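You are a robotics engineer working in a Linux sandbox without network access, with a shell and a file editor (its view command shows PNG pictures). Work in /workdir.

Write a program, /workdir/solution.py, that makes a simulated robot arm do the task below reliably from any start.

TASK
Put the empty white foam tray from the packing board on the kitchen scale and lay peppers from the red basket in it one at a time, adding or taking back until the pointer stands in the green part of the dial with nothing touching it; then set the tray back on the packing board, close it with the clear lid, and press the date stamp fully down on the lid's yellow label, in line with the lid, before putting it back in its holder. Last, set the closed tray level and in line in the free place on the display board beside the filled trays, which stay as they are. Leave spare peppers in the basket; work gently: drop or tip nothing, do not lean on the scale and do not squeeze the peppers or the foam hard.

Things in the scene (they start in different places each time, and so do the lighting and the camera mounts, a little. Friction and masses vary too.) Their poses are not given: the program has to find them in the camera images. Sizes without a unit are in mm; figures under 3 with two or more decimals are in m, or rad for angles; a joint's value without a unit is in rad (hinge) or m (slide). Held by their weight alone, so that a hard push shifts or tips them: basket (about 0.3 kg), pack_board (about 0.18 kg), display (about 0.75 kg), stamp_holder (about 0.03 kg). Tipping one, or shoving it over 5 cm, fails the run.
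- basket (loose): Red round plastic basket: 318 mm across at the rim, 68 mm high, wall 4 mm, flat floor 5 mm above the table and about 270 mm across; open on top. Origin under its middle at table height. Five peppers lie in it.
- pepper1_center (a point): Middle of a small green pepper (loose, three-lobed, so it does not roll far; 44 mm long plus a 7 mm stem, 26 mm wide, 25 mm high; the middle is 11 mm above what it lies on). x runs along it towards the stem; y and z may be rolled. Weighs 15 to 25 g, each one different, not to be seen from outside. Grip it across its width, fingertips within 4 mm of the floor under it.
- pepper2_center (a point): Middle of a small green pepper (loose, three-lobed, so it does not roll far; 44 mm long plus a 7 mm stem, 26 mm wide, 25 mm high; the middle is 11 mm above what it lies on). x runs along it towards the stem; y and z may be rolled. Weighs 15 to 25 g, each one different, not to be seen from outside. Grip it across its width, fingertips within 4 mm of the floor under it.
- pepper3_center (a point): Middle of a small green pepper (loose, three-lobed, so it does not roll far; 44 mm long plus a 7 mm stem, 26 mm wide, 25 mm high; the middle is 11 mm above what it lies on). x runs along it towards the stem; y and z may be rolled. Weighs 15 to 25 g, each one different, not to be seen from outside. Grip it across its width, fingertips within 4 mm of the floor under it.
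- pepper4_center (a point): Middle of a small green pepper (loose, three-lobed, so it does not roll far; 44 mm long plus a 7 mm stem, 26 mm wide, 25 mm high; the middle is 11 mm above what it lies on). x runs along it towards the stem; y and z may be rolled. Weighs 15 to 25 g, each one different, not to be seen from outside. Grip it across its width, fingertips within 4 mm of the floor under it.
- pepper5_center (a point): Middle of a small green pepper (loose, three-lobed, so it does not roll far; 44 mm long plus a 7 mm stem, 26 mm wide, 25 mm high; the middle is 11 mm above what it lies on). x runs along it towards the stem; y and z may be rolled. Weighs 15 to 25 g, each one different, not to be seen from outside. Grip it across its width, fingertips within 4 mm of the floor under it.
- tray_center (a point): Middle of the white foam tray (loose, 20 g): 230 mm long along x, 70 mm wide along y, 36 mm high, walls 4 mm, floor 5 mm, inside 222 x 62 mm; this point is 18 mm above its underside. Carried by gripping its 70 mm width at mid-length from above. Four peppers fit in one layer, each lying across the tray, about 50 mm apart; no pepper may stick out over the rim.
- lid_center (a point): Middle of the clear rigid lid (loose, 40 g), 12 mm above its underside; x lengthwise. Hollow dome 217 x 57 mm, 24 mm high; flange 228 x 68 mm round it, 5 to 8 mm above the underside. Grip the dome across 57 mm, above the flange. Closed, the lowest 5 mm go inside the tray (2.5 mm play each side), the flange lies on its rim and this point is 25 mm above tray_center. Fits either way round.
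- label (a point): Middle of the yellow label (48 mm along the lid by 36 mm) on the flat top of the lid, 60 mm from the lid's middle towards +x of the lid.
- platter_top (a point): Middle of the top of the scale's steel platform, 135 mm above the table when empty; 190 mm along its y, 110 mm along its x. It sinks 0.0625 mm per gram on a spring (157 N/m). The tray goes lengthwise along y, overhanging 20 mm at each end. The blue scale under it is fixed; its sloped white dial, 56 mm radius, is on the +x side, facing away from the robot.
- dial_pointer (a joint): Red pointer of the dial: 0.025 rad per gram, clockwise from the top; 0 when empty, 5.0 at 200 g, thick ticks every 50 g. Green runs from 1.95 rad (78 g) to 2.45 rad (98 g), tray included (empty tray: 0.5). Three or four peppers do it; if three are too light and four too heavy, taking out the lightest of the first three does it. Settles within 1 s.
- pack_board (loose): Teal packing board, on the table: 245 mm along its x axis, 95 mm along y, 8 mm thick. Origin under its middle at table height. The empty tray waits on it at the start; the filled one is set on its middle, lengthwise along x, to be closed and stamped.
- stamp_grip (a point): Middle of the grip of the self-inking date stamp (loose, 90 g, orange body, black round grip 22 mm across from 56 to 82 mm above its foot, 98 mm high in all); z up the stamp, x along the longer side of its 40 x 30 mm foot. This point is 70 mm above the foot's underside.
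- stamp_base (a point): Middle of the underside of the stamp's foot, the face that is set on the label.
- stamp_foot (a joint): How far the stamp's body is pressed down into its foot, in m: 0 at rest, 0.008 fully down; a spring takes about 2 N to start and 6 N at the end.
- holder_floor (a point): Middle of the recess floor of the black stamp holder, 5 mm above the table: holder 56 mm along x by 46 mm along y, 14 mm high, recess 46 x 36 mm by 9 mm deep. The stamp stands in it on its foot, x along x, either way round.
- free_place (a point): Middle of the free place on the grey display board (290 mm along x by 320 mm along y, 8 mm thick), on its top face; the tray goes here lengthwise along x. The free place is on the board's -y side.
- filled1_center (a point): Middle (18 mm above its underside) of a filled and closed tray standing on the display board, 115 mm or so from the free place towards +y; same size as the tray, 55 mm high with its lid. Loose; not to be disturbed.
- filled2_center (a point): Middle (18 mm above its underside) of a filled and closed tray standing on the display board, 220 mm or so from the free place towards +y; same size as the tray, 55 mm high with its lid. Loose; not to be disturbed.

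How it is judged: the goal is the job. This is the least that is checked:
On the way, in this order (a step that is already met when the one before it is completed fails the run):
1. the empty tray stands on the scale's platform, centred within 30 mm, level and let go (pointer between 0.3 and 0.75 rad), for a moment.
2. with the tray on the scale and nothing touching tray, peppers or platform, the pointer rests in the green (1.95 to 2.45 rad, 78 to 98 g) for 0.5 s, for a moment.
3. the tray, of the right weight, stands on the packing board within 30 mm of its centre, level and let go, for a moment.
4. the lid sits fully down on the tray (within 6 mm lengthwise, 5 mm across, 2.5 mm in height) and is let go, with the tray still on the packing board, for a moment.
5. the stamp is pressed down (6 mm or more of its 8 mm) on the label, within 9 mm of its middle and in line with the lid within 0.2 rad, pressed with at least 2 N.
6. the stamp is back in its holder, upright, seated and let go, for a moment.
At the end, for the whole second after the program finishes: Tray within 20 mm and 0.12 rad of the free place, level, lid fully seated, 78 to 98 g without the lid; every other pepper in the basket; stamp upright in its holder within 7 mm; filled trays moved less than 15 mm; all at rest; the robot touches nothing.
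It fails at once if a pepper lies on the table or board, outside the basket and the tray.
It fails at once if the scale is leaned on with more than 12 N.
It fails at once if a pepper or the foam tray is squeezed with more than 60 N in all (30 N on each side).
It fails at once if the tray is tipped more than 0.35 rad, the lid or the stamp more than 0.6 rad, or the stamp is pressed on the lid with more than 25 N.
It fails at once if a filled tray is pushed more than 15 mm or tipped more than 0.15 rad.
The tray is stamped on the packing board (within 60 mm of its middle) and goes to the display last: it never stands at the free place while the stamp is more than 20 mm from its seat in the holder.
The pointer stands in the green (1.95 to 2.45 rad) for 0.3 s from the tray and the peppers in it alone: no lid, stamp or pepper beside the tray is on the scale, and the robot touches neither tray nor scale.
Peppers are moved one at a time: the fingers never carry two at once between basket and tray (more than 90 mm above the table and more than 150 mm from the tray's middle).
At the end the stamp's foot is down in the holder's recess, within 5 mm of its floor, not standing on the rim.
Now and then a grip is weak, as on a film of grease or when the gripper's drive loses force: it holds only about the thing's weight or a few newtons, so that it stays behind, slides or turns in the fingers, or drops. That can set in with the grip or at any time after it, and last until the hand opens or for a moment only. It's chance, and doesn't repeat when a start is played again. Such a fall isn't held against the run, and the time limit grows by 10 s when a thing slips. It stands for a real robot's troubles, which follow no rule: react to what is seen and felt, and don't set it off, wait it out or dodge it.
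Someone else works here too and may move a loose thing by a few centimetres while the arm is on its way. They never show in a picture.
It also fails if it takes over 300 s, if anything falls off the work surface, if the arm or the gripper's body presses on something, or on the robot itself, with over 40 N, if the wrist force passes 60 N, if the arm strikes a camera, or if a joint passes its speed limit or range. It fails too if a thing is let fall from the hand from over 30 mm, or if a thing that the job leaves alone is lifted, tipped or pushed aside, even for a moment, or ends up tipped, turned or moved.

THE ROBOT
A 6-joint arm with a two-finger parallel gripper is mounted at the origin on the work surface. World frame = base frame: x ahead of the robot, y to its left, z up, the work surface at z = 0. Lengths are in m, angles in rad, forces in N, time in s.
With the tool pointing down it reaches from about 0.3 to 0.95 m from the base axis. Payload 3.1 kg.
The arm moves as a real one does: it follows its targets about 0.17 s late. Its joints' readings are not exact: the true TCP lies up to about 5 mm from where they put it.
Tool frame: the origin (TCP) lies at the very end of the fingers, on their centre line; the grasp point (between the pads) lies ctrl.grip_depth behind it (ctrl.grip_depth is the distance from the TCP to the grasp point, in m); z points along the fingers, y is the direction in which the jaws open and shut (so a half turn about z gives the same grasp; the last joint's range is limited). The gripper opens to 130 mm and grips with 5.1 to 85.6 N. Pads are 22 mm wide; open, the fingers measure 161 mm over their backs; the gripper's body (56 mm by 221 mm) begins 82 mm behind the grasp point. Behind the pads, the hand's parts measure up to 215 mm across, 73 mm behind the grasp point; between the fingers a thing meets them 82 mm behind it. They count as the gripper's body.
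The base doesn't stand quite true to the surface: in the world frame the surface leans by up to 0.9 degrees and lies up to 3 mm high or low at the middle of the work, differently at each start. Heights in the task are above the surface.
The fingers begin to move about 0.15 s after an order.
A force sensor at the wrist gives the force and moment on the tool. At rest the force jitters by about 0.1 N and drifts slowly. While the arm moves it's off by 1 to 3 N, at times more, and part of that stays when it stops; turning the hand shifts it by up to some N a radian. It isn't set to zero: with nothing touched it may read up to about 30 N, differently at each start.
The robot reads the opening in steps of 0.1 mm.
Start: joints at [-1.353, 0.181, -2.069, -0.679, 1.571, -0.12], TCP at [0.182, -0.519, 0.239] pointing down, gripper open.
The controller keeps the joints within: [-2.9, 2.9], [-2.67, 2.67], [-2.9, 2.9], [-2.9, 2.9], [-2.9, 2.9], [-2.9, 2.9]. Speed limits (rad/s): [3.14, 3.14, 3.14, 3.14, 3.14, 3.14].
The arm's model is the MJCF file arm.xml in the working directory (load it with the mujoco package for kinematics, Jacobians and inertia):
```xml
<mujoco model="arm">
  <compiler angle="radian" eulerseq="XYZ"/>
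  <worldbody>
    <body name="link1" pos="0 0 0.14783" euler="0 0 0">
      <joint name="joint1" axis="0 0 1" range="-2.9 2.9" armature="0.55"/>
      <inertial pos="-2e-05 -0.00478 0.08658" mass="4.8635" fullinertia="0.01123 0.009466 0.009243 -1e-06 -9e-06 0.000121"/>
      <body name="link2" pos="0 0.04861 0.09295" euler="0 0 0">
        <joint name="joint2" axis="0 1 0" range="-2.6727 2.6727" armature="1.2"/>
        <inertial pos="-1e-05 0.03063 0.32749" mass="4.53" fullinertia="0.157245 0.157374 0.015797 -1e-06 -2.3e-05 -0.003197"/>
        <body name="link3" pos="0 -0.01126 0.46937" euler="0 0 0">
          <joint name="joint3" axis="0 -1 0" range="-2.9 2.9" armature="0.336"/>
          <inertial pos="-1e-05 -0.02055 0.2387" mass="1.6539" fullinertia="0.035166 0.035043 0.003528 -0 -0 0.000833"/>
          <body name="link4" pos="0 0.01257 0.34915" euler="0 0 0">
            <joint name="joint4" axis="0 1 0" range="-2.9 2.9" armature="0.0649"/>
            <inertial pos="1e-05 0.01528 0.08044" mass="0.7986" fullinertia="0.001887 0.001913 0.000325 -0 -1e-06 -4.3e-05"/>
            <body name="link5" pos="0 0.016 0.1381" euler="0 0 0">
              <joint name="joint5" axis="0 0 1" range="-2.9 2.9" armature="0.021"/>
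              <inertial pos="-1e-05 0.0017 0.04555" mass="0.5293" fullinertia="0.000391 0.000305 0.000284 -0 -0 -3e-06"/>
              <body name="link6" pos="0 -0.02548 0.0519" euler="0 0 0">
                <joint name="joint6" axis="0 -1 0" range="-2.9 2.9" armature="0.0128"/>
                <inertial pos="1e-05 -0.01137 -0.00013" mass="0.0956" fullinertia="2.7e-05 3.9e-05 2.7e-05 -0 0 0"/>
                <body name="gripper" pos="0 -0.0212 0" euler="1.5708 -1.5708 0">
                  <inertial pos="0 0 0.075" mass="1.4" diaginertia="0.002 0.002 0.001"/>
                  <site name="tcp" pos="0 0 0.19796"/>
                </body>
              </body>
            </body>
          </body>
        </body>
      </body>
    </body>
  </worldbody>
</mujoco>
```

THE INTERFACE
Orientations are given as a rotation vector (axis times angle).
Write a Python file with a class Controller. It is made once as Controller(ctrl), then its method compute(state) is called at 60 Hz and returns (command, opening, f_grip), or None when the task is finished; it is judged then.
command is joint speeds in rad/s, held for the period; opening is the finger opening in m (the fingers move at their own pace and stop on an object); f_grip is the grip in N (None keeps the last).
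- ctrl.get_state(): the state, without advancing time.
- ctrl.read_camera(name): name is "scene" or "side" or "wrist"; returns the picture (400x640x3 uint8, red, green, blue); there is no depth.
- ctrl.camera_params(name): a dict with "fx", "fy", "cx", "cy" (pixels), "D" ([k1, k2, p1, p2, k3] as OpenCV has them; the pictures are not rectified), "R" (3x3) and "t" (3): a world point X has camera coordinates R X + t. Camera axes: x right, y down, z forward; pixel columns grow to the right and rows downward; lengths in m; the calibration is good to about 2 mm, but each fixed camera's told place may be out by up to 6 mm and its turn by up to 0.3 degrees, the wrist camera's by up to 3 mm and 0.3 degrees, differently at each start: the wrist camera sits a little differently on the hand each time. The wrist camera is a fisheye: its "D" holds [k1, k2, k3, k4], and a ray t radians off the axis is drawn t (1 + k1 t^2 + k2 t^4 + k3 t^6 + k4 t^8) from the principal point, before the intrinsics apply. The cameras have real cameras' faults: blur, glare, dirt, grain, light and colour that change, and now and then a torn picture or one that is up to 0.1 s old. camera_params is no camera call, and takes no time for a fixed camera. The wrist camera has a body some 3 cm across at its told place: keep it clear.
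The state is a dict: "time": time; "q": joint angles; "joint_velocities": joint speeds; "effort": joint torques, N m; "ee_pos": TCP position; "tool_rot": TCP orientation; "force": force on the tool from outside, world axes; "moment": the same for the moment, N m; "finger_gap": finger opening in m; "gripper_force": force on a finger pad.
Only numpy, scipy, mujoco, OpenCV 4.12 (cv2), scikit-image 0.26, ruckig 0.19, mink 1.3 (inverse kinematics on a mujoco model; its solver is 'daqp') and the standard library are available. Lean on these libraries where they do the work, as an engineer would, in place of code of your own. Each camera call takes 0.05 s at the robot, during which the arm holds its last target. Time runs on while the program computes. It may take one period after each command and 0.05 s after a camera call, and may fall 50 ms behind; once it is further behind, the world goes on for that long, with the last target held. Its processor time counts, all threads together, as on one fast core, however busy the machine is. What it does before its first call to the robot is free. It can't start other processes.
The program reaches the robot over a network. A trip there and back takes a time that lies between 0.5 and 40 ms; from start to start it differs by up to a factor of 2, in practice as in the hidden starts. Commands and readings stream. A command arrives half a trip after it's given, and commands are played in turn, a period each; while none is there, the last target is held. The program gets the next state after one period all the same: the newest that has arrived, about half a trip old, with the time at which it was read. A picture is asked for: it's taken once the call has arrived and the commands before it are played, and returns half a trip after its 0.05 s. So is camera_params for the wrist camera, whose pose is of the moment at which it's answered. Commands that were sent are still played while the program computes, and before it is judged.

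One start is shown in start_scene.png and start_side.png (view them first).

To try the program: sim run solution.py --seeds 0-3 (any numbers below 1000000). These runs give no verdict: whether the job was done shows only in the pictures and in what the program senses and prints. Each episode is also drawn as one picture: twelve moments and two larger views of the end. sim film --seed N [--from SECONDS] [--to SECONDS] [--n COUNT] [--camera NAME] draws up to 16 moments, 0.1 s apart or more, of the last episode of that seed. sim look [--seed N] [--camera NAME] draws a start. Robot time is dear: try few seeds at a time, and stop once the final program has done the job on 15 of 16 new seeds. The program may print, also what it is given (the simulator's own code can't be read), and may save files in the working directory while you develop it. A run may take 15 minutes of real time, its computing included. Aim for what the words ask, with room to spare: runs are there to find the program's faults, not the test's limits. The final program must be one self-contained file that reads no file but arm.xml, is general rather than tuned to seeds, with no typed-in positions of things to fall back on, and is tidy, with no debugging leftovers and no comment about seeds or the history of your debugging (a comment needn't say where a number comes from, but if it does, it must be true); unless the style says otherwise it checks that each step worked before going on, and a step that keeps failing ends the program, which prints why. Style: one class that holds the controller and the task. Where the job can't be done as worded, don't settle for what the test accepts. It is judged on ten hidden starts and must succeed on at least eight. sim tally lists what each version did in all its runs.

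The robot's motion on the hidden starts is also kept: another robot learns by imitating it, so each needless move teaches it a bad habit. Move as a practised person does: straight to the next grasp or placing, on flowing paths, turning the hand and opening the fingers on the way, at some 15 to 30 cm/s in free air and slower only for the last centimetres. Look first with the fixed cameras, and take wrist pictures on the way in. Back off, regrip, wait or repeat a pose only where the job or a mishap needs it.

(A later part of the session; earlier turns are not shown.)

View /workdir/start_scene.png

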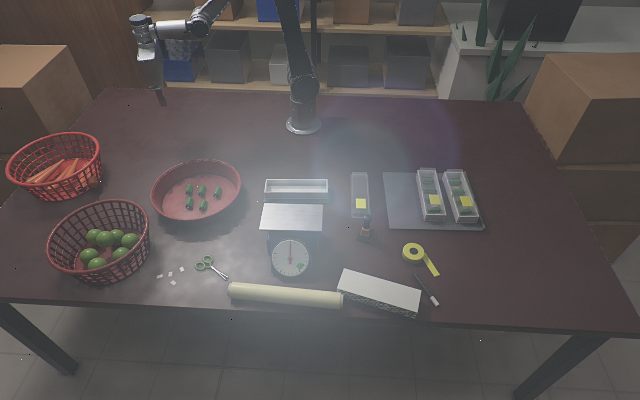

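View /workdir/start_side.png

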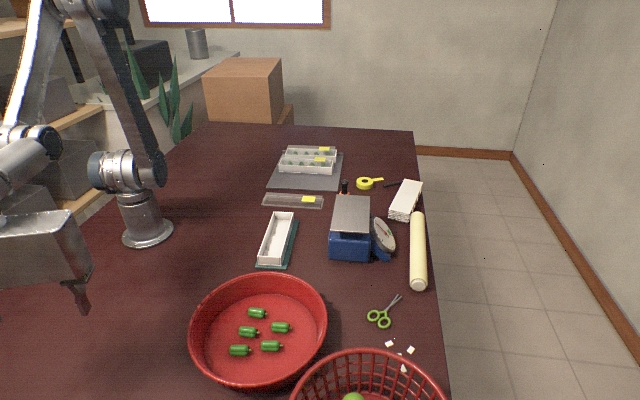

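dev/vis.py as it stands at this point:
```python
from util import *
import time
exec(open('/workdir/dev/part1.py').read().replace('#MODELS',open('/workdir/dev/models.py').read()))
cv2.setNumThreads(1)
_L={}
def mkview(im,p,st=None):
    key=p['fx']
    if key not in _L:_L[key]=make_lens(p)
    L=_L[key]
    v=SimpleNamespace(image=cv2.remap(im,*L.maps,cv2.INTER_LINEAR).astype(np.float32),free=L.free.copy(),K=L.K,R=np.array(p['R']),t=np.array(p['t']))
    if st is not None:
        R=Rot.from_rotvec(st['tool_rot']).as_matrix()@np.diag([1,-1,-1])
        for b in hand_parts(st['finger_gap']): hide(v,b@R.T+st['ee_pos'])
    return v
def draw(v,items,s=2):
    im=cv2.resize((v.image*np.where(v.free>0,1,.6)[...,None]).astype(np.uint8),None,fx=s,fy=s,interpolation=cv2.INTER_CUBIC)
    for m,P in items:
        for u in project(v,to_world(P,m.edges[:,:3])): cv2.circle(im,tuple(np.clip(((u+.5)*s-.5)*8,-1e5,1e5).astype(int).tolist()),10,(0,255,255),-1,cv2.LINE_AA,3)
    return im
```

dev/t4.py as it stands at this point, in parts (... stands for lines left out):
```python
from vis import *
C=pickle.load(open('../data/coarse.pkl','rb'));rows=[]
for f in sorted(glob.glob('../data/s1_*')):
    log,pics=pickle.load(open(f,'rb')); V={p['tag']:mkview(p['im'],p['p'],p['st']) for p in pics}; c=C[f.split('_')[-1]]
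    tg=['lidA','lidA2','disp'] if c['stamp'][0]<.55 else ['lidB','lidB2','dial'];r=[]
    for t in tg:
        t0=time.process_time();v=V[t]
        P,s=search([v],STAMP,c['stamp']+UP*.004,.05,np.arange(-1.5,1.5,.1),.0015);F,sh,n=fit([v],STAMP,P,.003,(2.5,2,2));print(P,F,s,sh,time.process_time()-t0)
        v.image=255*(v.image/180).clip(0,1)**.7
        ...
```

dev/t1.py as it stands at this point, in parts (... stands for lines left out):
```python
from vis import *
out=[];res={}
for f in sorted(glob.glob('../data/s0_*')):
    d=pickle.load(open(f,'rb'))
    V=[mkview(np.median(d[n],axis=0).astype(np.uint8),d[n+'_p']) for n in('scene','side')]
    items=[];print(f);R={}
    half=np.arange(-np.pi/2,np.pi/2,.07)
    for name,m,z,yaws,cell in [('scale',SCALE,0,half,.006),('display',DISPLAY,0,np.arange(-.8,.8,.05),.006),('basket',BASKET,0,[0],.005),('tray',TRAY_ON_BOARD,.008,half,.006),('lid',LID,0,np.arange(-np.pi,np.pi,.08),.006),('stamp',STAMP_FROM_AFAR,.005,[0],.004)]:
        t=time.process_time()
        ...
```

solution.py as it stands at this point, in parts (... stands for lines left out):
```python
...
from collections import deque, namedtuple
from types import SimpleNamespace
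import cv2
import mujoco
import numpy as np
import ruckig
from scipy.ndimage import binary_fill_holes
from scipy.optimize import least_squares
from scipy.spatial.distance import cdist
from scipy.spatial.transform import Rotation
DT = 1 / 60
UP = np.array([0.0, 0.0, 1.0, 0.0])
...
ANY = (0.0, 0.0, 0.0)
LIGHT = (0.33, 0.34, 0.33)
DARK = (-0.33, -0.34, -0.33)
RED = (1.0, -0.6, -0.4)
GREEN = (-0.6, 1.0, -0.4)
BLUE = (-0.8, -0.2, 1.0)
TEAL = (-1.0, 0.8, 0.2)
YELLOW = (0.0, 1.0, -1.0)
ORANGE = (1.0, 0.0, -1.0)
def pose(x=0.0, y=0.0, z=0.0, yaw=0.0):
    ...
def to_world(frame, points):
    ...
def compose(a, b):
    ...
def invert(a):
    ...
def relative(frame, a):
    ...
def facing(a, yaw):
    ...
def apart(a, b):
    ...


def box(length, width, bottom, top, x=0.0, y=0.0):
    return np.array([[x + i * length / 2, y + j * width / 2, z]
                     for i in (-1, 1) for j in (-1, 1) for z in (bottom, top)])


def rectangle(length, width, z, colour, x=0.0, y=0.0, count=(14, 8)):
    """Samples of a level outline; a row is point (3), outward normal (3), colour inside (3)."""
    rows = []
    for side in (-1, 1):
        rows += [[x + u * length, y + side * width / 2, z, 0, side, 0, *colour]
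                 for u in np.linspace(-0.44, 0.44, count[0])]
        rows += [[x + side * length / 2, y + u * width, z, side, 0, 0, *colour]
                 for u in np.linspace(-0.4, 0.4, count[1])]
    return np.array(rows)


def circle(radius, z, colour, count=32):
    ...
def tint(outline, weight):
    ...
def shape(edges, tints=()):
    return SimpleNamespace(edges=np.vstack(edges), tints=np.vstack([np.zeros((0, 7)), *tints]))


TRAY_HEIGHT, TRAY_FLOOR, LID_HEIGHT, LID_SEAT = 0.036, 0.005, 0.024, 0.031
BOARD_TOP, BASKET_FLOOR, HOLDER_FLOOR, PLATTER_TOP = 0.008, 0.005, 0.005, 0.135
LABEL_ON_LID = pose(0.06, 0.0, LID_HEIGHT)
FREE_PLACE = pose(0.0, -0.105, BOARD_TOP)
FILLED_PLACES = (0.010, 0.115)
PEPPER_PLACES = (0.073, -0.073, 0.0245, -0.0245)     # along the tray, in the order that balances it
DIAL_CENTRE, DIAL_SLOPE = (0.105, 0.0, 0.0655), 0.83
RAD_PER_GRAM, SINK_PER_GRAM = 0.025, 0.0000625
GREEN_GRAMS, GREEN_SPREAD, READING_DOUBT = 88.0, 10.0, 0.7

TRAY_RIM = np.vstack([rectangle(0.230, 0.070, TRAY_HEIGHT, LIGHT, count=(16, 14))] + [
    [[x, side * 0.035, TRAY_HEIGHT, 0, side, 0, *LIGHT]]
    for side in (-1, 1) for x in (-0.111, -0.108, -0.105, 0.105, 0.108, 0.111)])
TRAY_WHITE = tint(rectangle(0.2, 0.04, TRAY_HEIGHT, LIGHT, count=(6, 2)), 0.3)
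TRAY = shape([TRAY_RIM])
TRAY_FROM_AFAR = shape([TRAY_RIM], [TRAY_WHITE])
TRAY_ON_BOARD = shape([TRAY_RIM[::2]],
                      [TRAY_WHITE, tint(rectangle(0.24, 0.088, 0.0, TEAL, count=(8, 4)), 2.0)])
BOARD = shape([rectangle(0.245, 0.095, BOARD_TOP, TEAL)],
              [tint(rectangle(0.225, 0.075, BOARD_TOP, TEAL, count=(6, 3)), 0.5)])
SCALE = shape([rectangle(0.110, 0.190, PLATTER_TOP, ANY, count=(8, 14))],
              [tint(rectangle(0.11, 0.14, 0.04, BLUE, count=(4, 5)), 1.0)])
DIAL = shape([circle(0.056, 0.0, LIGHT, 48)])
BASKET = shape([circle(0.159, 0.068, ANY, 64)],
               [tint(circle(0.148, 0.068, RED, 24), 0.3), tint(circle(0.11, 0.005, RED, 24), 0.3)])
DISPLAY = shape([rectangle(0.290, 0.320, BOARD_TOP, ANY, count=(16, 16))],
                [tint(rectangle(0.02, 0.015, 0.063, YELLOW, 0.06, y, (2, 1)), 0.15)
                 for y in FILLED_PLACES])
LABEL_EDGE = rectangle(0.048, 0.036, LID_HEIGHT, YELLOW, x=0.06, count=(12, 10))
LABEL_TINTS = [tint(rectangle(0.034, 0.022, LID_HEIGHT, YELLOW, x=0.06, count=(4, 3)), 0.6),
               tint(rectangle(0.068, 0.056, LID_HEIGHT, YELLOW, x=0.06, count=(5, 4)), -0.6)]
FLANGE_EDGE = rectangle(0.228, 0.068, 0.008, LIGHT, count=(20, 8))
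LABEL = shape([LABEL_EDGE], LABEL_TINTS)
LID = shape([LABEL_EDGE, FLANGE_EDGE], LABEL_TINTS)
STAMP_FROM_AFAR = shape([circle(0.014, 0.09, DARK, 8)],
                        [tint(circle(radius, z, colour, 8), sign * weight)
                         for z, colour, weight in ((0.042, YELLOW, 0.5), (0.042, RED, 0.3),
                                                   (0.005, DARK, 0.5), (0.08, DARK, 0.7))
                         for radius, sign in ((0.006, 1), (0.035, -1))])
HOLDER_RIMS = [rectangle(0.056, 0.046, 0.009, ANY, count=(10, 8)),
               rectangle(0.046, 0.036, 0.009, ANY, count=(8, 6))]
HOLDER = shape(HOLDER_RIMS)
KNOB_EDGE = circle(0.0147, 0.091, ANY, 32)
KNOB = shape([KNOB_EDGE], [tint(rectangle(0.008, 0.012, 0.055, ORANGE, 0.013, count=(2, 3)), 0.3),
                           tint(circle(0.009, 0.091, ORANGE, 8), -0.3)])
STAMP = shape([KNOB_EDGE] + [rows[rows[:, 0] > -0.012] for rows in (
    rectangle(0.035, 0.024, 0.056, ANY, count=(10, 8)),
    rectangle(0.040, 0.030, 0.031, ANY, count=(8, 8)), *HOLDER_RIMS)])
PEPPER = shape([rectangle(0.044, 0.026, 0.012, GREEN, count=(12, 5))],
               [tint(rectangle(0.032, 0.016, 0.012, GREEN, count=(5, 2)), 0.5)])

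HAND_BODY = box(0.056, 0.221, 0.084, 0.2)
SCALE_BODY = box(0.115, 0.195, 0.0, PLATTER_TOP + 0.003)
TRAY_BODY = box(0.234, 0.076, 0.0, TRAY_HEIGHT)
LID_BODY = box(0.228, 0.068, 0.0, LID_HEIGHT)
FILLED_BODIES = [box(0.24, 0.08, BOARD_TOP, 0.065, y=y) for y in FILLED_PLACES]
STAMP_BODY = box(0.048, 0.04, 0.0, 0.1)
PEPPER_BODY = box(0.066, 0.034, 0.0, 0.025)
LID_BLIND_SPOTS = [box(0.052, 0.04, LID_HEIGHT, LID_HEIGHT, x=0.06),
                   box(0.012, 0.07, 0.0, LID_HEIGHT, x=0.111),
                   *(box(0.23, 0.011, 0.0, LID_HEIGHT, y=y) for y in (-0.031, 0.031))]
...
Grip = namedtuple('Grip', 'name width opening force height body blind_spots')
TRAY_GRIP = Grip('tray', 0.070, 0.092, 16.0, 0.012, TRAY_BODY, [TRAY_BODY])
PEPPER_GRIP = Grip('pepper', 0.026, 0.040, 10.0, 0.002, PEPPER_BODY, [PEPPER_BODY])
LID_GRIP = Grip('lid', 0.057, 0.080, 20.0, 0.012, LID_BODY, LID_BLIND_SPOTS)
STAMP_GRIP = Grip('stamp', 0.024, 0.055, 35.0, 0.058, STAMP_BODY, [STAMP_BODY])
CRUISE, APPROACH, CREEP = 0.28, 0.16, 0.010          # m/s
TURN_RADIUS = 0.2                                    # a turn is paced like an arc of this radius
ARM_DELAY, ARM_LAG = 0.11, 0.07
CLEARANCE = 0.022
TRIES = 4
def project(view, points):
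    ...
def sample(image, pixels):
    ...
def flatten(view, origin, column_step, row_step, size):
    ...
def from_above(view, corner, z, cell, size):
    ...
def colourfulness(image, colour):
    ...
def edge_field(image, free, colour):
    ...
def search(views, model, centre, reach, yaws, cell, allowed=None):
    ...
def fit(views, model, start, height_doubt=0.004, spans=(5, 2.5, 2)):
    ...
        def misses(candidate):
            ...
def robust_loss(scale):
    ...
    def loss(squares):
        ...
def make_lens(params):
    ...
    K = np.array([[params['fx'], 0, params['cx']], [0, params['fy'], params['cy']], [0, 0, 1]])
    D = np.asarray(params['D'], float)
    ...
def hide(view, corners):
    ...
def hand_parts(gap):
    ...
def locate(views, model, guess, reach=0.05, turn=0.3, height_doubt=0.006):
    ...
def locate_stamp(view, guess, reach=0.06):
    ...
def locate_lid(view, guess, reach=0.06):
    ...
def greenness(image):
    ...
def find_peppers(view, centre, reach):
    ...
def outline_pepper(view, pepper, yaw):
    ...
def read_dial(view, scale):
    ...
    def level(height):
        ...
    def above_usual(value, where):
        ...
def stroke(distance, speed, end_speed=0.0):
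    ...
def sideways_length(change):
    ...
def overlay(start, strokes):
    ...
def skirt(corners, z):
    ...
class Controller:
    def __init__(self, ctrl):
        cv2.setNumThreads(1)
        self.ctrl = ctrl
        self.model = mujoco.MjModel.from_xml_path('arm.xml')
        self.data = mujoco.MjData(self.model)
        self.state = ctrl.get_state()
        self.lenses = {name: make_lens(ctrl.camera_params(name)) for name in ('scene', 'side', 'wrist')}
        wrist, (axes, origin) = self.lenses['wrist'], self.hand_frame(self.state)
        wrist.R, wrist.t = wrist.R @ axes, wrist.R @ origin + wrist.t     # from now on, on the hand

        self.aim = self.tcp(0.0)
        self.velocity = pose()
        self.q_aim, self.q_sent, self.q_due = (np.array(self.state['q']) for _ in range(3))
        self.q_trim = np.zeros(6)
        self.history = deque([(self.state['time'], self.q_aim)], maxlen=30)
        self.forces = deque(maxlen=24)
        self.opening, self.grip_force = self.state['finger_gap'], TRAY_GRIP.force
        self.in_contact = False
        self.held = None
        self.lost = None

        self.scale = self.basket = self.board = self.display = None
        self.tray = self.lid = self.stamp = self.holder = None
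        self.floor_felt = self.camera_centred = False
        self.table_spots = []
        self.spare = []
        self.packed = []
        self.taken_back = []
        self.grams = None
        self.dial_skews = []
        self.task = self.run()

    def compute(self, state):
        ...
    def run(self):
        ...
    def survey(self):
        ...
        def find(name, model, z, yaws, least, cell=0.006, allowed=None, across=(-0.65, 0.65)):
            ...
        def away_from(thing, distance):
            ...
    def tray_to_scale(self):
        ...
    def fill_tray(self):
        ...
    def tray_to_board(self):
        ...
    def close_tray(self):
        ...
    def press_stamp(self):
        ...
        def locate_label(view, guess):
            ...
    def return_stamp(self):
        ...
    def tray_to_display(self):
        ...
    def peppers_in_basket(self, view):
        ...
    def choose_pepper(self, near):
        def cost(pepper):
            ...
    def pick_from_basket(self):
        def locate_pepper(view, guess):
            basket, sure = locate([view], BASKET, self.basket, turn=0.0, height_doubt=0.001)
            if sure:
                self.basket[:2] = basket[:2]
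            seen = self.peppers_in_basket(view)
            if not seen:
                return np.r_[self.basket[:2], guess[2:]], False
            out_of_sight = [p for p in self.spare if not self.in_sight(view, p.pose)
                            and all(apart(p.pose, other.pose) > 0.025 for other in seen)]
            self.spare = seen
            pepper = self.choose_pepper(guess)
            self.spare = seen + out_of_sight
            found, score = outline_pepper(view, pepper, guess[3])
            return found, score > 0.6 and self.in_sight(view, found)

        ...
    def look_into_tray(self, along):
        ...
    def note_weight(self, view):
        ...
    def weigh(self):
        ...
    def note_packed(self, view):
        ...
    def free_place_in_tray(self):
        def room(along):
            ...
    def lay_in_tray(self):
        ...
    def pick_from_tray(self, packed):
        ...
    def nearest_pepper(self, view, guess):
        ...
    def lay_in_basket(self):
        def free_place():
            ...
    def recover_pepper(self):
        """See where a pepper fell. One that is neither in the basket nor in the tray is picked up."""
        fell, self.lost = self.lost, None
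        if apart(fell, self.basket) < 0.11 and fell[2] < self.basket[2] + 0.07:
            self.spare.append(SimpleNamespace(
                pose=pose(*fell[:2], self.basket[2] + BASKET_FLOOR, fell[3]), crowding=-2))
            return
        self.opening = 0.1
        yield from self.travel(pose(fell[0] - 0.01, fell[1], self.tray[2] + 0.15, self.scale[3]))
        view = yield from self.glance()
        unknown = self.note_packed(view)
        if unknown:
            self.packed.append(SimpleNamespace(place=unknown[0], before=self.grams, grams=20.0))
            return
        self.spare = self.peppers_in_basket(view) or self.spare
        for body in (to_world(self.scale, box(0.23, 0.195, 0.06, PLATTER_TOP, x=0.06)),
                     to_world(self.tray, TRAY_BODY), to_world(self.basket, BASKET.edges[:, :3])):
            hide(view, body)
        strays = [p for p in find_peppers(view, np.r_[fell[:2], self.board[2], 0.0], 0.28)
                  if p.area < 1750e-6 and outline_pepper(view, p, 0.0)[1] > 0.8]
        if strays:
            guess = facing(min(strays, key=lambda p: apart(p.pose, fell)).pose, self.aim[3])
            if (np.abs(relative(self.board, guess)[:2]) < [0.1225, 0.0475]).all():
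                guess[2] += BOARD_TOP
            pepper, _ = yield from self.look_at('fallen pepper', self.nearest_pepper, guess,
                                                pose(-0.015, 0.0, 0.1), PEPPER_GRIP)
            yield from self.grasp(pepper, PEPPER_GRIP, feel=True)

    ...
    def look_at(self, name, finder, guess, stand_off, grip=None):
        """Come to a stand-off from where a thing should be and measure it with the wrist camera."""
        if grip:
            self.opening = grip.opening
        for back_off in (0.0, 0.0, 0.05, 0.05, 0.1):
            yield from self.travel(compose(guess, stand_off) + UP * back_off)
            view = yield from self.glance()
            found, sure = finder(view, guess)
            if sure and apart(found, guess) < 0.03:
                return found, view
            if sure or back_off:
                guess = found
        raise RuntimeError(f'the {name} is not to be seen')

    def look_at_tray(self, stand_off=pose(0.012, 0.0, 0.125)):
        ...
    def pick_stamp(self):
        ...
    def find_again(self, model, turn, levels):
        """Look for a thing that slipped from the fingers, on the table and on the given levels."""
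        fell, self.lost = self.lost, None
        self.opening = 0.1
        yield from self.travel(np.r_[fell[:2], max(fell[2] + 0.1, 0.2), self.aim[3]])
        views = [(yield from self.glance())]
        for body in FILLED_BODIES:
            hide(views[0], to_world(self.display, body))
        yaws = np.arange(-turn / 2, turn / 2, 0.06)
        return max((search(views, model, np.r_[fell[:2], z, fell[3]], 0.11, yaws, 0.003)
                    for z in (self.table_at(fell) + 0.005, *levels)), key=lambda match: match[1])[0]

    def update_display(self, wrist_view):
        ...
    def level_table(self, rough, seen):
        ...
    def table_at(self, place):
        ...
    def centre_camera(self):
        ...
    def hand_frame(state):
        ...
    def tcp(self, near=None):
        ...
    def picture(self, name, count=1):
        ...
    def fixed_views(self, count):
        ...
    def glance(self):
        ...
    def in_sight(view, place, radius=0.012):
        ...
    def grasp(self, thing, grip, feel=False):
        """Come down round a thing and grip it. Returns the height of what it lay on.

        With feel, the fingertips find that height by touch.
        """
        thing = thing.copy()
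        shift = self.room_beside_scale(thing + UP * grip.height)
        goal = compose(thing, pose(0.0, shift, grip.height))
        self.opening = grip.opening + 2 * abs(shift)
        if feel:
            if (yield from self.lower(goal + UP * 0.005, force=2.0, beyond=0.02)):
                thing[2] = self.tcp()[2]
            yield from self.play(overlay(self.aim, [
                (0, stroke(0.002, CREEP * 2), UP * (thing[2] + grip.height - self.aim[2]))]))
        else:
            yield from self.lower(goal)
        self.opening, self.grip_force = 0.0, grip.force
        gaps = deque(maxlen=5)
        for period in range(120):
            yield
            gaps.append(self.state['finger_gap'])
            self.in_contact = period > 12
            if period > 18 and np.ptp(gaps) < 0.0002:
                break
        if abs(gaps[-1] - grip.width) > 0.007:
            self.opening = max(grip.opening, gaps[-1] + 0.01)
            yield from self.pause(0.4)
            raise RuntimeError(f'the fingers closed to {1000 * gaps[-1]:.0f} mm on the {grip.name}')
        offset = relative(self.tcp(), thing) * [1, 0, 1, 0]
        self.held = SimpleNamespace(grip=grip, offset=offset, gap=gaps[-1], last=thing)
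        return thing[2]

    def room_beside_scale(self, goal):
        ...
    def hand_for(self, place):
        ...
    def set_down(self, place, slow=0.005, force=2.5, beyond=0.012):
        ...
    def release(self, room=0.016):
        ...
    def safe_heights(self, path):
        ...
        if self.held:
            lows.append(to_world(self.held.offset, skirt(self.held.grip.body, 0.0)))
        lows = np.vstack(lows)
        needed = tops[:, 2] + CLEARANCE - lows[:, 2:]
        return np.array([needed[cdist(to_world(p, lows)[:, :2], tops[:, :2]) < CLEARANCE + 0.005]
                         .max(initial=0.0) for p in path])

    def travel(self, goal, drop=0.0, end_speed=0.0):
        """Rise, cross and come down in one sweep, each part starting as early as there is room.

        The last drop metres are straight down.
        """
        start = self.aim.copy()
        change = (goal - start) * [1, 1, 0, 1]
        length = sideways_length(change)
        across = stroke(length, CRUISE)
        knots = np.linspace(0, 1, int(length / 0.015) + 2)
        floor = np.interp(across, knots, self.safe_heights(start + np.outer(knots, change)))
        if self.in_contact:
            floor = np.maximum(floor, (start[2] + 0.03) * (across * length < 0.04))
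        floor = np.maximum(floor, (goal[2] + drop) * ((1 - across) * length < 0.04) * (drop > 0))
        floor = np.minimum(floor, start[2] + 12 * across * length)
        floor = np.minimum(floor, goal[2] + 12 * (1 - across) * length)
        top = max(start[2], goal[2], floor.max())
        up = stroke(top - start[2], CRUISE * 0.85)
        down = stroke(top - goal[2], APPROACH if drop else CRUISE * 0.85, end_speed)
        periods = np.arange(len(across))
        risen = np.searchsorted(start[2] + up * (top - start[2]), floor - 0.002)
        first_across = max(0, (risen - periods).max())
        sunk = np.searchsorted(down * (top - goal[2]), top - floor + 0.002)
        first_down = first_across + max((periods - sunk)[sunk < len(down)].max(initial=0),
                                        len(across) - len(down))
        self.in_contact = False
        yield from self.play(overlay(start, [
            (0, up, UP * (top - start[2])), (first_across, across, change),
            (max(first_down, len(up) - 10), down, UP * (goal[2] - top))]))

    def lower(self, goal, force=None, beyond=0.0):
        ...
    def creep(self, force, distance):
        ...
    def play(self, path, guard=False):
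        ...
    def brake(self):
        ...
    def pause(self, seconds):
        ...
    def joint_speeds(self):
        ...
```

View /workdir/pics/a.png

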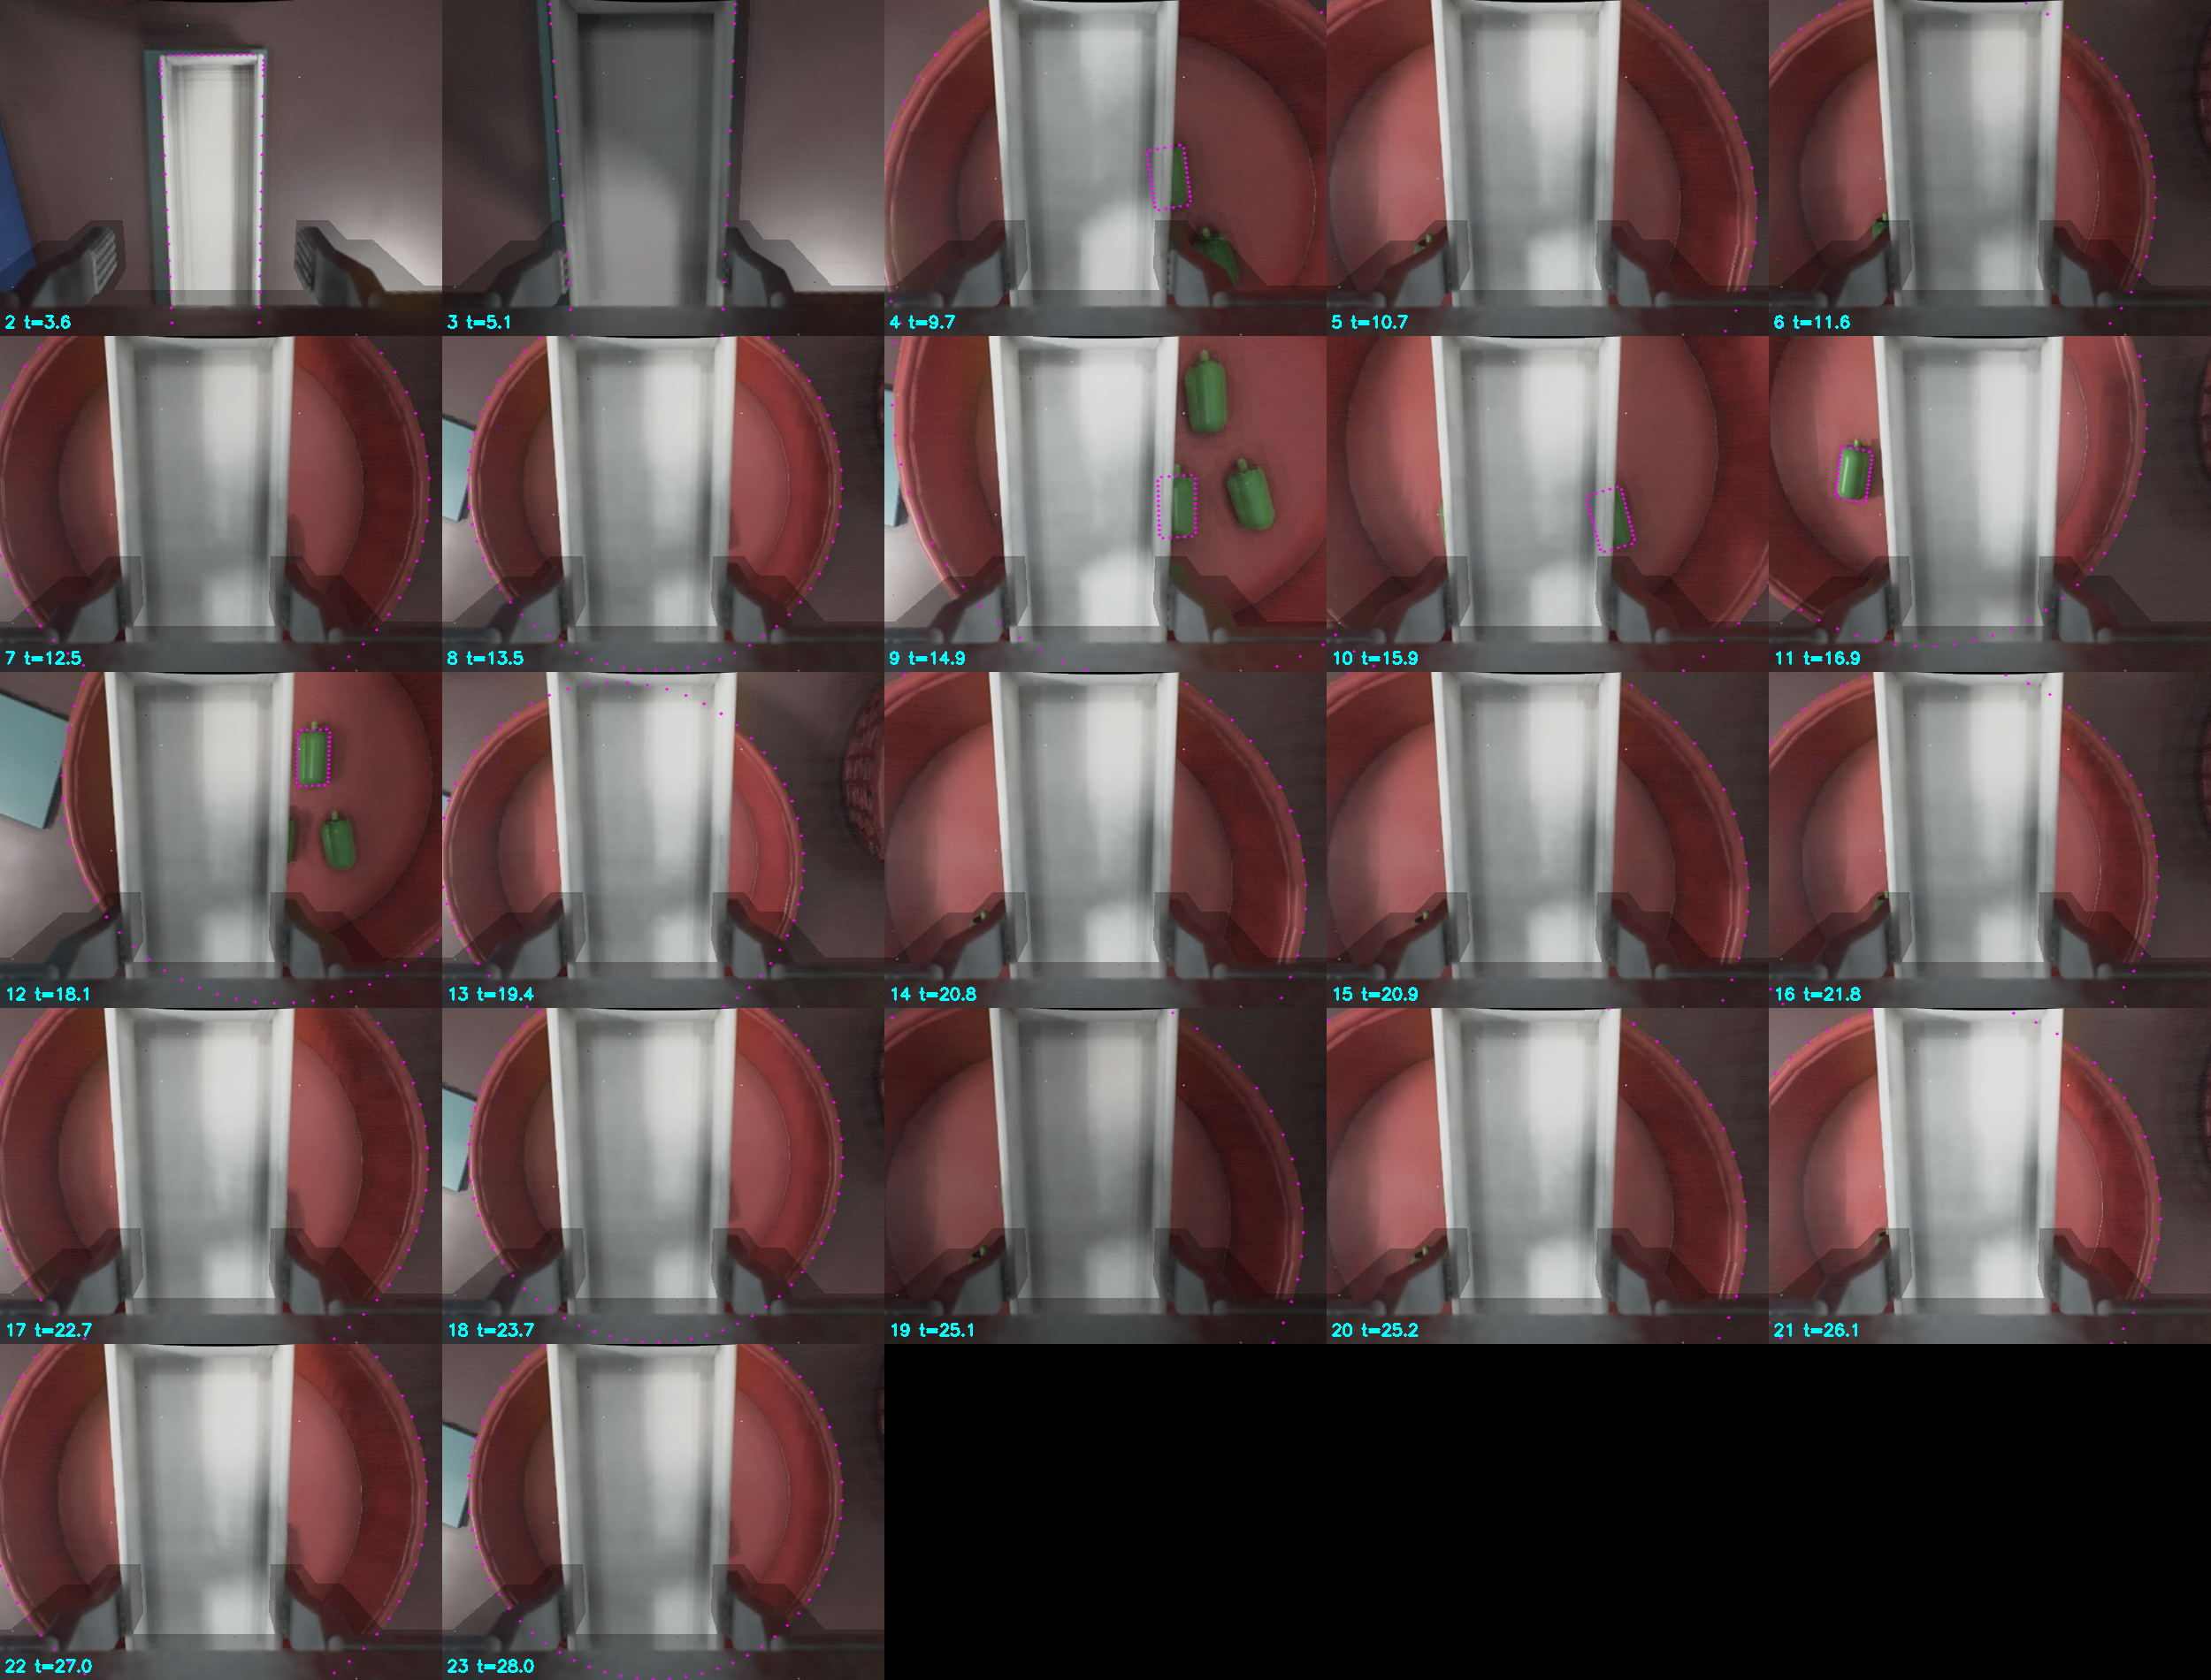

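```bash
cd /workdir/dev; cat > ed.py <<'E'
def ed(*pairs):
    s=open('/workdir/solution.py').read()
    for a,b in zip(pairs[::2],pairs[1::2]):
        assert s.count(a)==1,(s.count(a),a)
        s=s.replace(a,b)
    open('/workdir/solution.py','w').write(s)
def between(a,b,new):
    s=open('/workdir/solution.py').read(); i=s.index(a); j=s.index(b,i)
    open('/workdir/solution.py','w').write(s[:i]+new+s[j:])
E
python - <<'E'
from ed import *
ed("def travel(self, goal, drop=0.0, end_speed=0.0):","def travel(self, goal, opening=None, drop=0.0, end_speed=0.0):",
"        The last drop metres are straight down.\n","        The fingers take the opening once they are clear; the last drop metres are straight down.\n",
"""        self.in_contact = False
        yield from self.play(overlay(start, [
            (0, up, UP * (top - start[2])), (first_across, across, change),
            (max(first_down, len(up) - 10), down, UP * (goal[2] - top))]))
""","""        path = overlay(start, [(0, up, UP * (top - start[2])), (first_across, across, change),
                               (max(first_down, len(up) - 10), down, UP * (goal[2] - top))])
        clear = np.argmax(path[:, 2] >= min(start[2] + 0.045, path[:, 2].max())) * self.in_contact
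        self.in_contact = False
        yield from self.play(path[:clear])
        self.opening = opening or self.opening
        yield from self.play(path[clear:])
""",
"""        if grip:
            self.opening = grip.opening
""","",
"compose(guess, stand_off) + UP * back_off)","compose(guess, stand_off) + UP * back_off, grip and grip.opening)",
"""        self.opening = 0.1
        yield from self.travel(pose(fell[0] - 0.01, fell[1], self.tray[2] + 0.15, self.scale[3]))""","""        yield from self.travel(pose(fell[0] - 0.01, fell[1], self.tray[2] + 0.15, self.scale[3]), 0.1)""",
"""        self.opening = 0.1
        yield from self.travel(np.r_[fell[:2], max(fell[2] + 0.1, 0.2), self.aim[3]])""","""        yield from self.travel(np.r_[fell[:2], max(fell[2] + 0.1, 0.2), self.aim[3]], 0.1)""",
"outline_pepper(view, pepper, guess[3])","outline_pepper(view, pepper, guess[3] / 2)",
"PEPPER = shape([rectangle(0.044, 0.026, 0.012, GREEN, count=(12, 5))],","PEPPER = shape([rectangle(0.044, 0.0245, 0.013, GREEN, count=(12, 5), extent=0.6)],",
"count=(14, 8)):","count=(14, 8), extent=0.85):",
"np.linspace(-0.44, 0.44, count[0])","np.linspace(-extent / 2, extent / 2, count[0])",
"np.linspace(-0.4, 0.4, count[1])","np.linspace(-extent / 2, extent / 2, count[1])")
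E
sed -i "s#^exec(open.*#import sys; sys.path.insert(0,'/workdir')\nfrom solution import *#" vis.py
cat > t5.py <<'E'
from vis import *
C=pickle.load(open('../data/coarse.pkl','rb'));rows=[]
for f in sorted(glob.glob('../data/s1_*')):
    log,pics=pickle.load(open(f,'rb')); V={p['tag']:mkview(p['im'],p['p'],p['st']) for p in pics}; c=C[f.split('_')[-1]];r=[]
    z={'1':.003,'5':.001,'7':.006}[f.split('_')[-1][0]]
    for t in('basket','basket2'):
        it=[]
        for p in find_peppers(V[t],np.r_[c['basket'][:2],z+.003,0],.16):
            F,s=outline_pepper(V[t],p,0);print(t,p.pose,round(p.area*1e6),p.crowding,F,round(s,2),relative(F,p.pose)[:2]*1e3);it.append((PEPPER,F))
        r.append(draw(V[t],it,2)[200:700,500:1100])
    for t in (['lidA','lidA2'] if c['stamp'][0]<.55 else ['lidB','lidB2']):
        v=V[t];t0=time.time();F,ok=locate_stamp(v,np.r_[c['stamp'][:2],z+.008,0]);print('stamp',F,ok,time.time()-t0)
        u=(project(v,F[:3]+[0,0,.05])*4).astype(int);r.append(cv2.getRectSubPix(draw(v,[(STAMP,F)],4),(500,500),tuple(u.astype(float))))
    for t in('dial','dial2'):print(read_dial(V[t],np.r_[c['scale'][:2],z,c['scale'][3]]))
    rows.append(np.hstack(r))
save('a',np.vstack(rows))
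for f in sorted(glob.glob('../data/s0_*')):
    d=pickle.load(open(f,'rb'));c=C[f.split('_')[-1]]
    V=[mkview(np.median(d[n],axis=0).astype(np.uint8),d[n+'_p']) for n in('scene','side')]
    print(read_dial(V[0],c['scale']),[len(find_peppers(v,c['basket']+UP*.005,.13)) for v in V])
E
python t5.py
```

View /workdir/pics/a.png

```text
basket [ 0.5153 -0.3617  0.006  -2.3824] 853 0.0 [ 0.5147 -0.3624  0.006   0.6991] 1.42 [0.9107 0.1404]
basket [ 0.4927 -0.3155  0.006  -2.7754] 938 0.0 [ 0.4938 -0.3152  0.006   0.4291] 1.55 [-1.1195  0.1486]
basket [ 0.5668 -0.3076  0.006  -2.6695] 954 0.0 [ 0.5685 -0.3069  0.006   0.4791] 1.6 [-1.8151  0.1212]
basket [ 0.5467 -0.2562  0.006  -2.8181] 958 0.0 [ 0.5487 -0.2556  0.006   0.3396] 1.59 [-2.0228  0.057 ]
basket2 [ 0.5161 -0.3645  0.006  -2.4191] 652 0.0 [ 0.5143 -0.3628  0.006   0.6622] 1.09 [ 0.3079 -2.5114]
basket2 [ 0.5667 -0.3076  0.006  -2.6786] 961 0.0 [ 0.5688 -0.3068  0.006   0.4882] 1.55 [-2.2736  0.2206]
basket2 [ 0.5464 -0.2566  0.006  -2.8412] 1010 0.0 [ 0.5483 -0.2555  0.006   0.3569] 1.33 [-2.1566 -0.2768]
stamp [0.4367 0.2378 0.011  0.0368] True 0.05972599983215332
stamp [0.437  0.2375 0.011  0.0361] True 0.04821276664733887
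namespace(grams=np.float64(0.07489155025462324), skew=np.float64(0.737060044220641))
namespace(grams=np.float64(0.22646881262250673), skew=np.float64(0.729994880127407))
basket [ 0.5375 -0.3734  0.004   2.8161] 864 0.0 [ 0.5388 -0.374   0.004  -0.3402] 1.46 [-1.5023  0.1449]
basket [ 0.4777 -0.3184  0.004   2.5254] 868 0.0 [ 0.479  -0.3192  0.004  -0.6292] 1.44 [-1.5701 -0.0648]
basket [ 0.5541 -0.3222  0.004   2.8794] 873 0.0 [ 0.5562 -0.3227  0.004  -0.2603] 1.45 [-2.098  -0.0762]
basket [ 0.5076 -0.2741  0.004   1.9107] 466 0.0 [ 0.4982 -0.2694  0.004  -0.5487] 0.93 [10.4668  0.839 ]
basket2 [ 0.5376 -0.3731  0.004   2.822 ] 882 0.0 [ 0.5389 -0.374   0.004  -0.3063] 0.98 [-1.5764  0.4454]
basket2 [ 0.5543 -0.3215  0.004   2.8388] 846 0.0 [ 0.5558 -0.3228  0.004  -0.2363] 1.06 [-1.7769  0.9238]
basket2 [ 0.4981 -0.2691  0.004   2.5692] 862 0.0 [ 0.4978 -0.2696  0.004  -0.5557] 1.23 [0.0048 0.5922]
stamp [ 0.6281  0.2678  0.009  -0.1671] True 0.05175971984863281
stamp [ 0.6278  0.2679  0.009  -0.1795] True 0.04918479919433594
namespace(grams=np.float64(-0.39606159357974846), skew=np.float64(1.0094475725400898))
namespace(grams=np.float64(-0.3393859324633741), skew=np.float64(0.890580483121024))
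basket2 [ 0.5541 -0.3771  0.009   2.8322] 794 0.0 [ 0.5556 -0.3774  0.009  -0.3667] 1.3 [-1.5343 -0.2465]
basket2 [ 0.5731 -0.3303  0.009   2.7088] 695 0.0 [ 0.5729 -0.3286  0.009  -0.6589] 1.31 [ 1.2241 -1.2565]
basket2 [ 0.5262 -0.2812  0.009   2.6916] 502 0.0 [ 0.5252 -0.2757  0.009  -0.7493] 1.22 [ 4.5159 -3.3372]
stamp [0.6234 0.2625 0.014  0.4918] True 0.044034481048583984
stamp [0.6237 0.2624 0.014  0.4894] True 0.047629356384277344
namespace(grams=np.float64(-0.38370048048205874), skew=np.float64(1.0758129418070617))
namespace(grams=np.float64(-0.36392992525249745), skew=np.float64(0.7739958142094849))
namespace(grams=np.float64(-0.08195536164430806), skew=np.float64(0.36690051729372897)) [5, 5]
namespace(grams=np.float64(-0.353470335532835), skew=np.float64(1.0411797743283202)) [5, 5]
namespace(grams=np.float64(-0.4022350963171828), skew=np.float64(0.17914812224418597)) [5, 5]
namespace(grams=np.float64(0.4395022987096642), skew=np.float64(-0.1775182490887417)) [5, 5]
namespace(grams=np.float64(-0.40894989389388847), skew=np.float64(-1.1649125221313206)) [5, 5]
namespace(grams=np.float64(-1.1433261795579952), skew=np.float64(-0.22579561942157156)) [5, 5]
namespace(grams=np.float64(0.24741527322532875), skew=np.float64(0.5158416767050333)) [5, 5]
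namespace(grams=np.float64(-0.22256906456414427), skew=np.float64(0.1008446491956505)) [5, 5]
namespace(grams=np.float64(0.21133557015529547), skew=np.float64(-0.8532893038685962)) [5, 5]
namespace(grams=np.float64(-0.10124957742338125), skew=np.float64(0.4173869277279074)) [5, 5]
```

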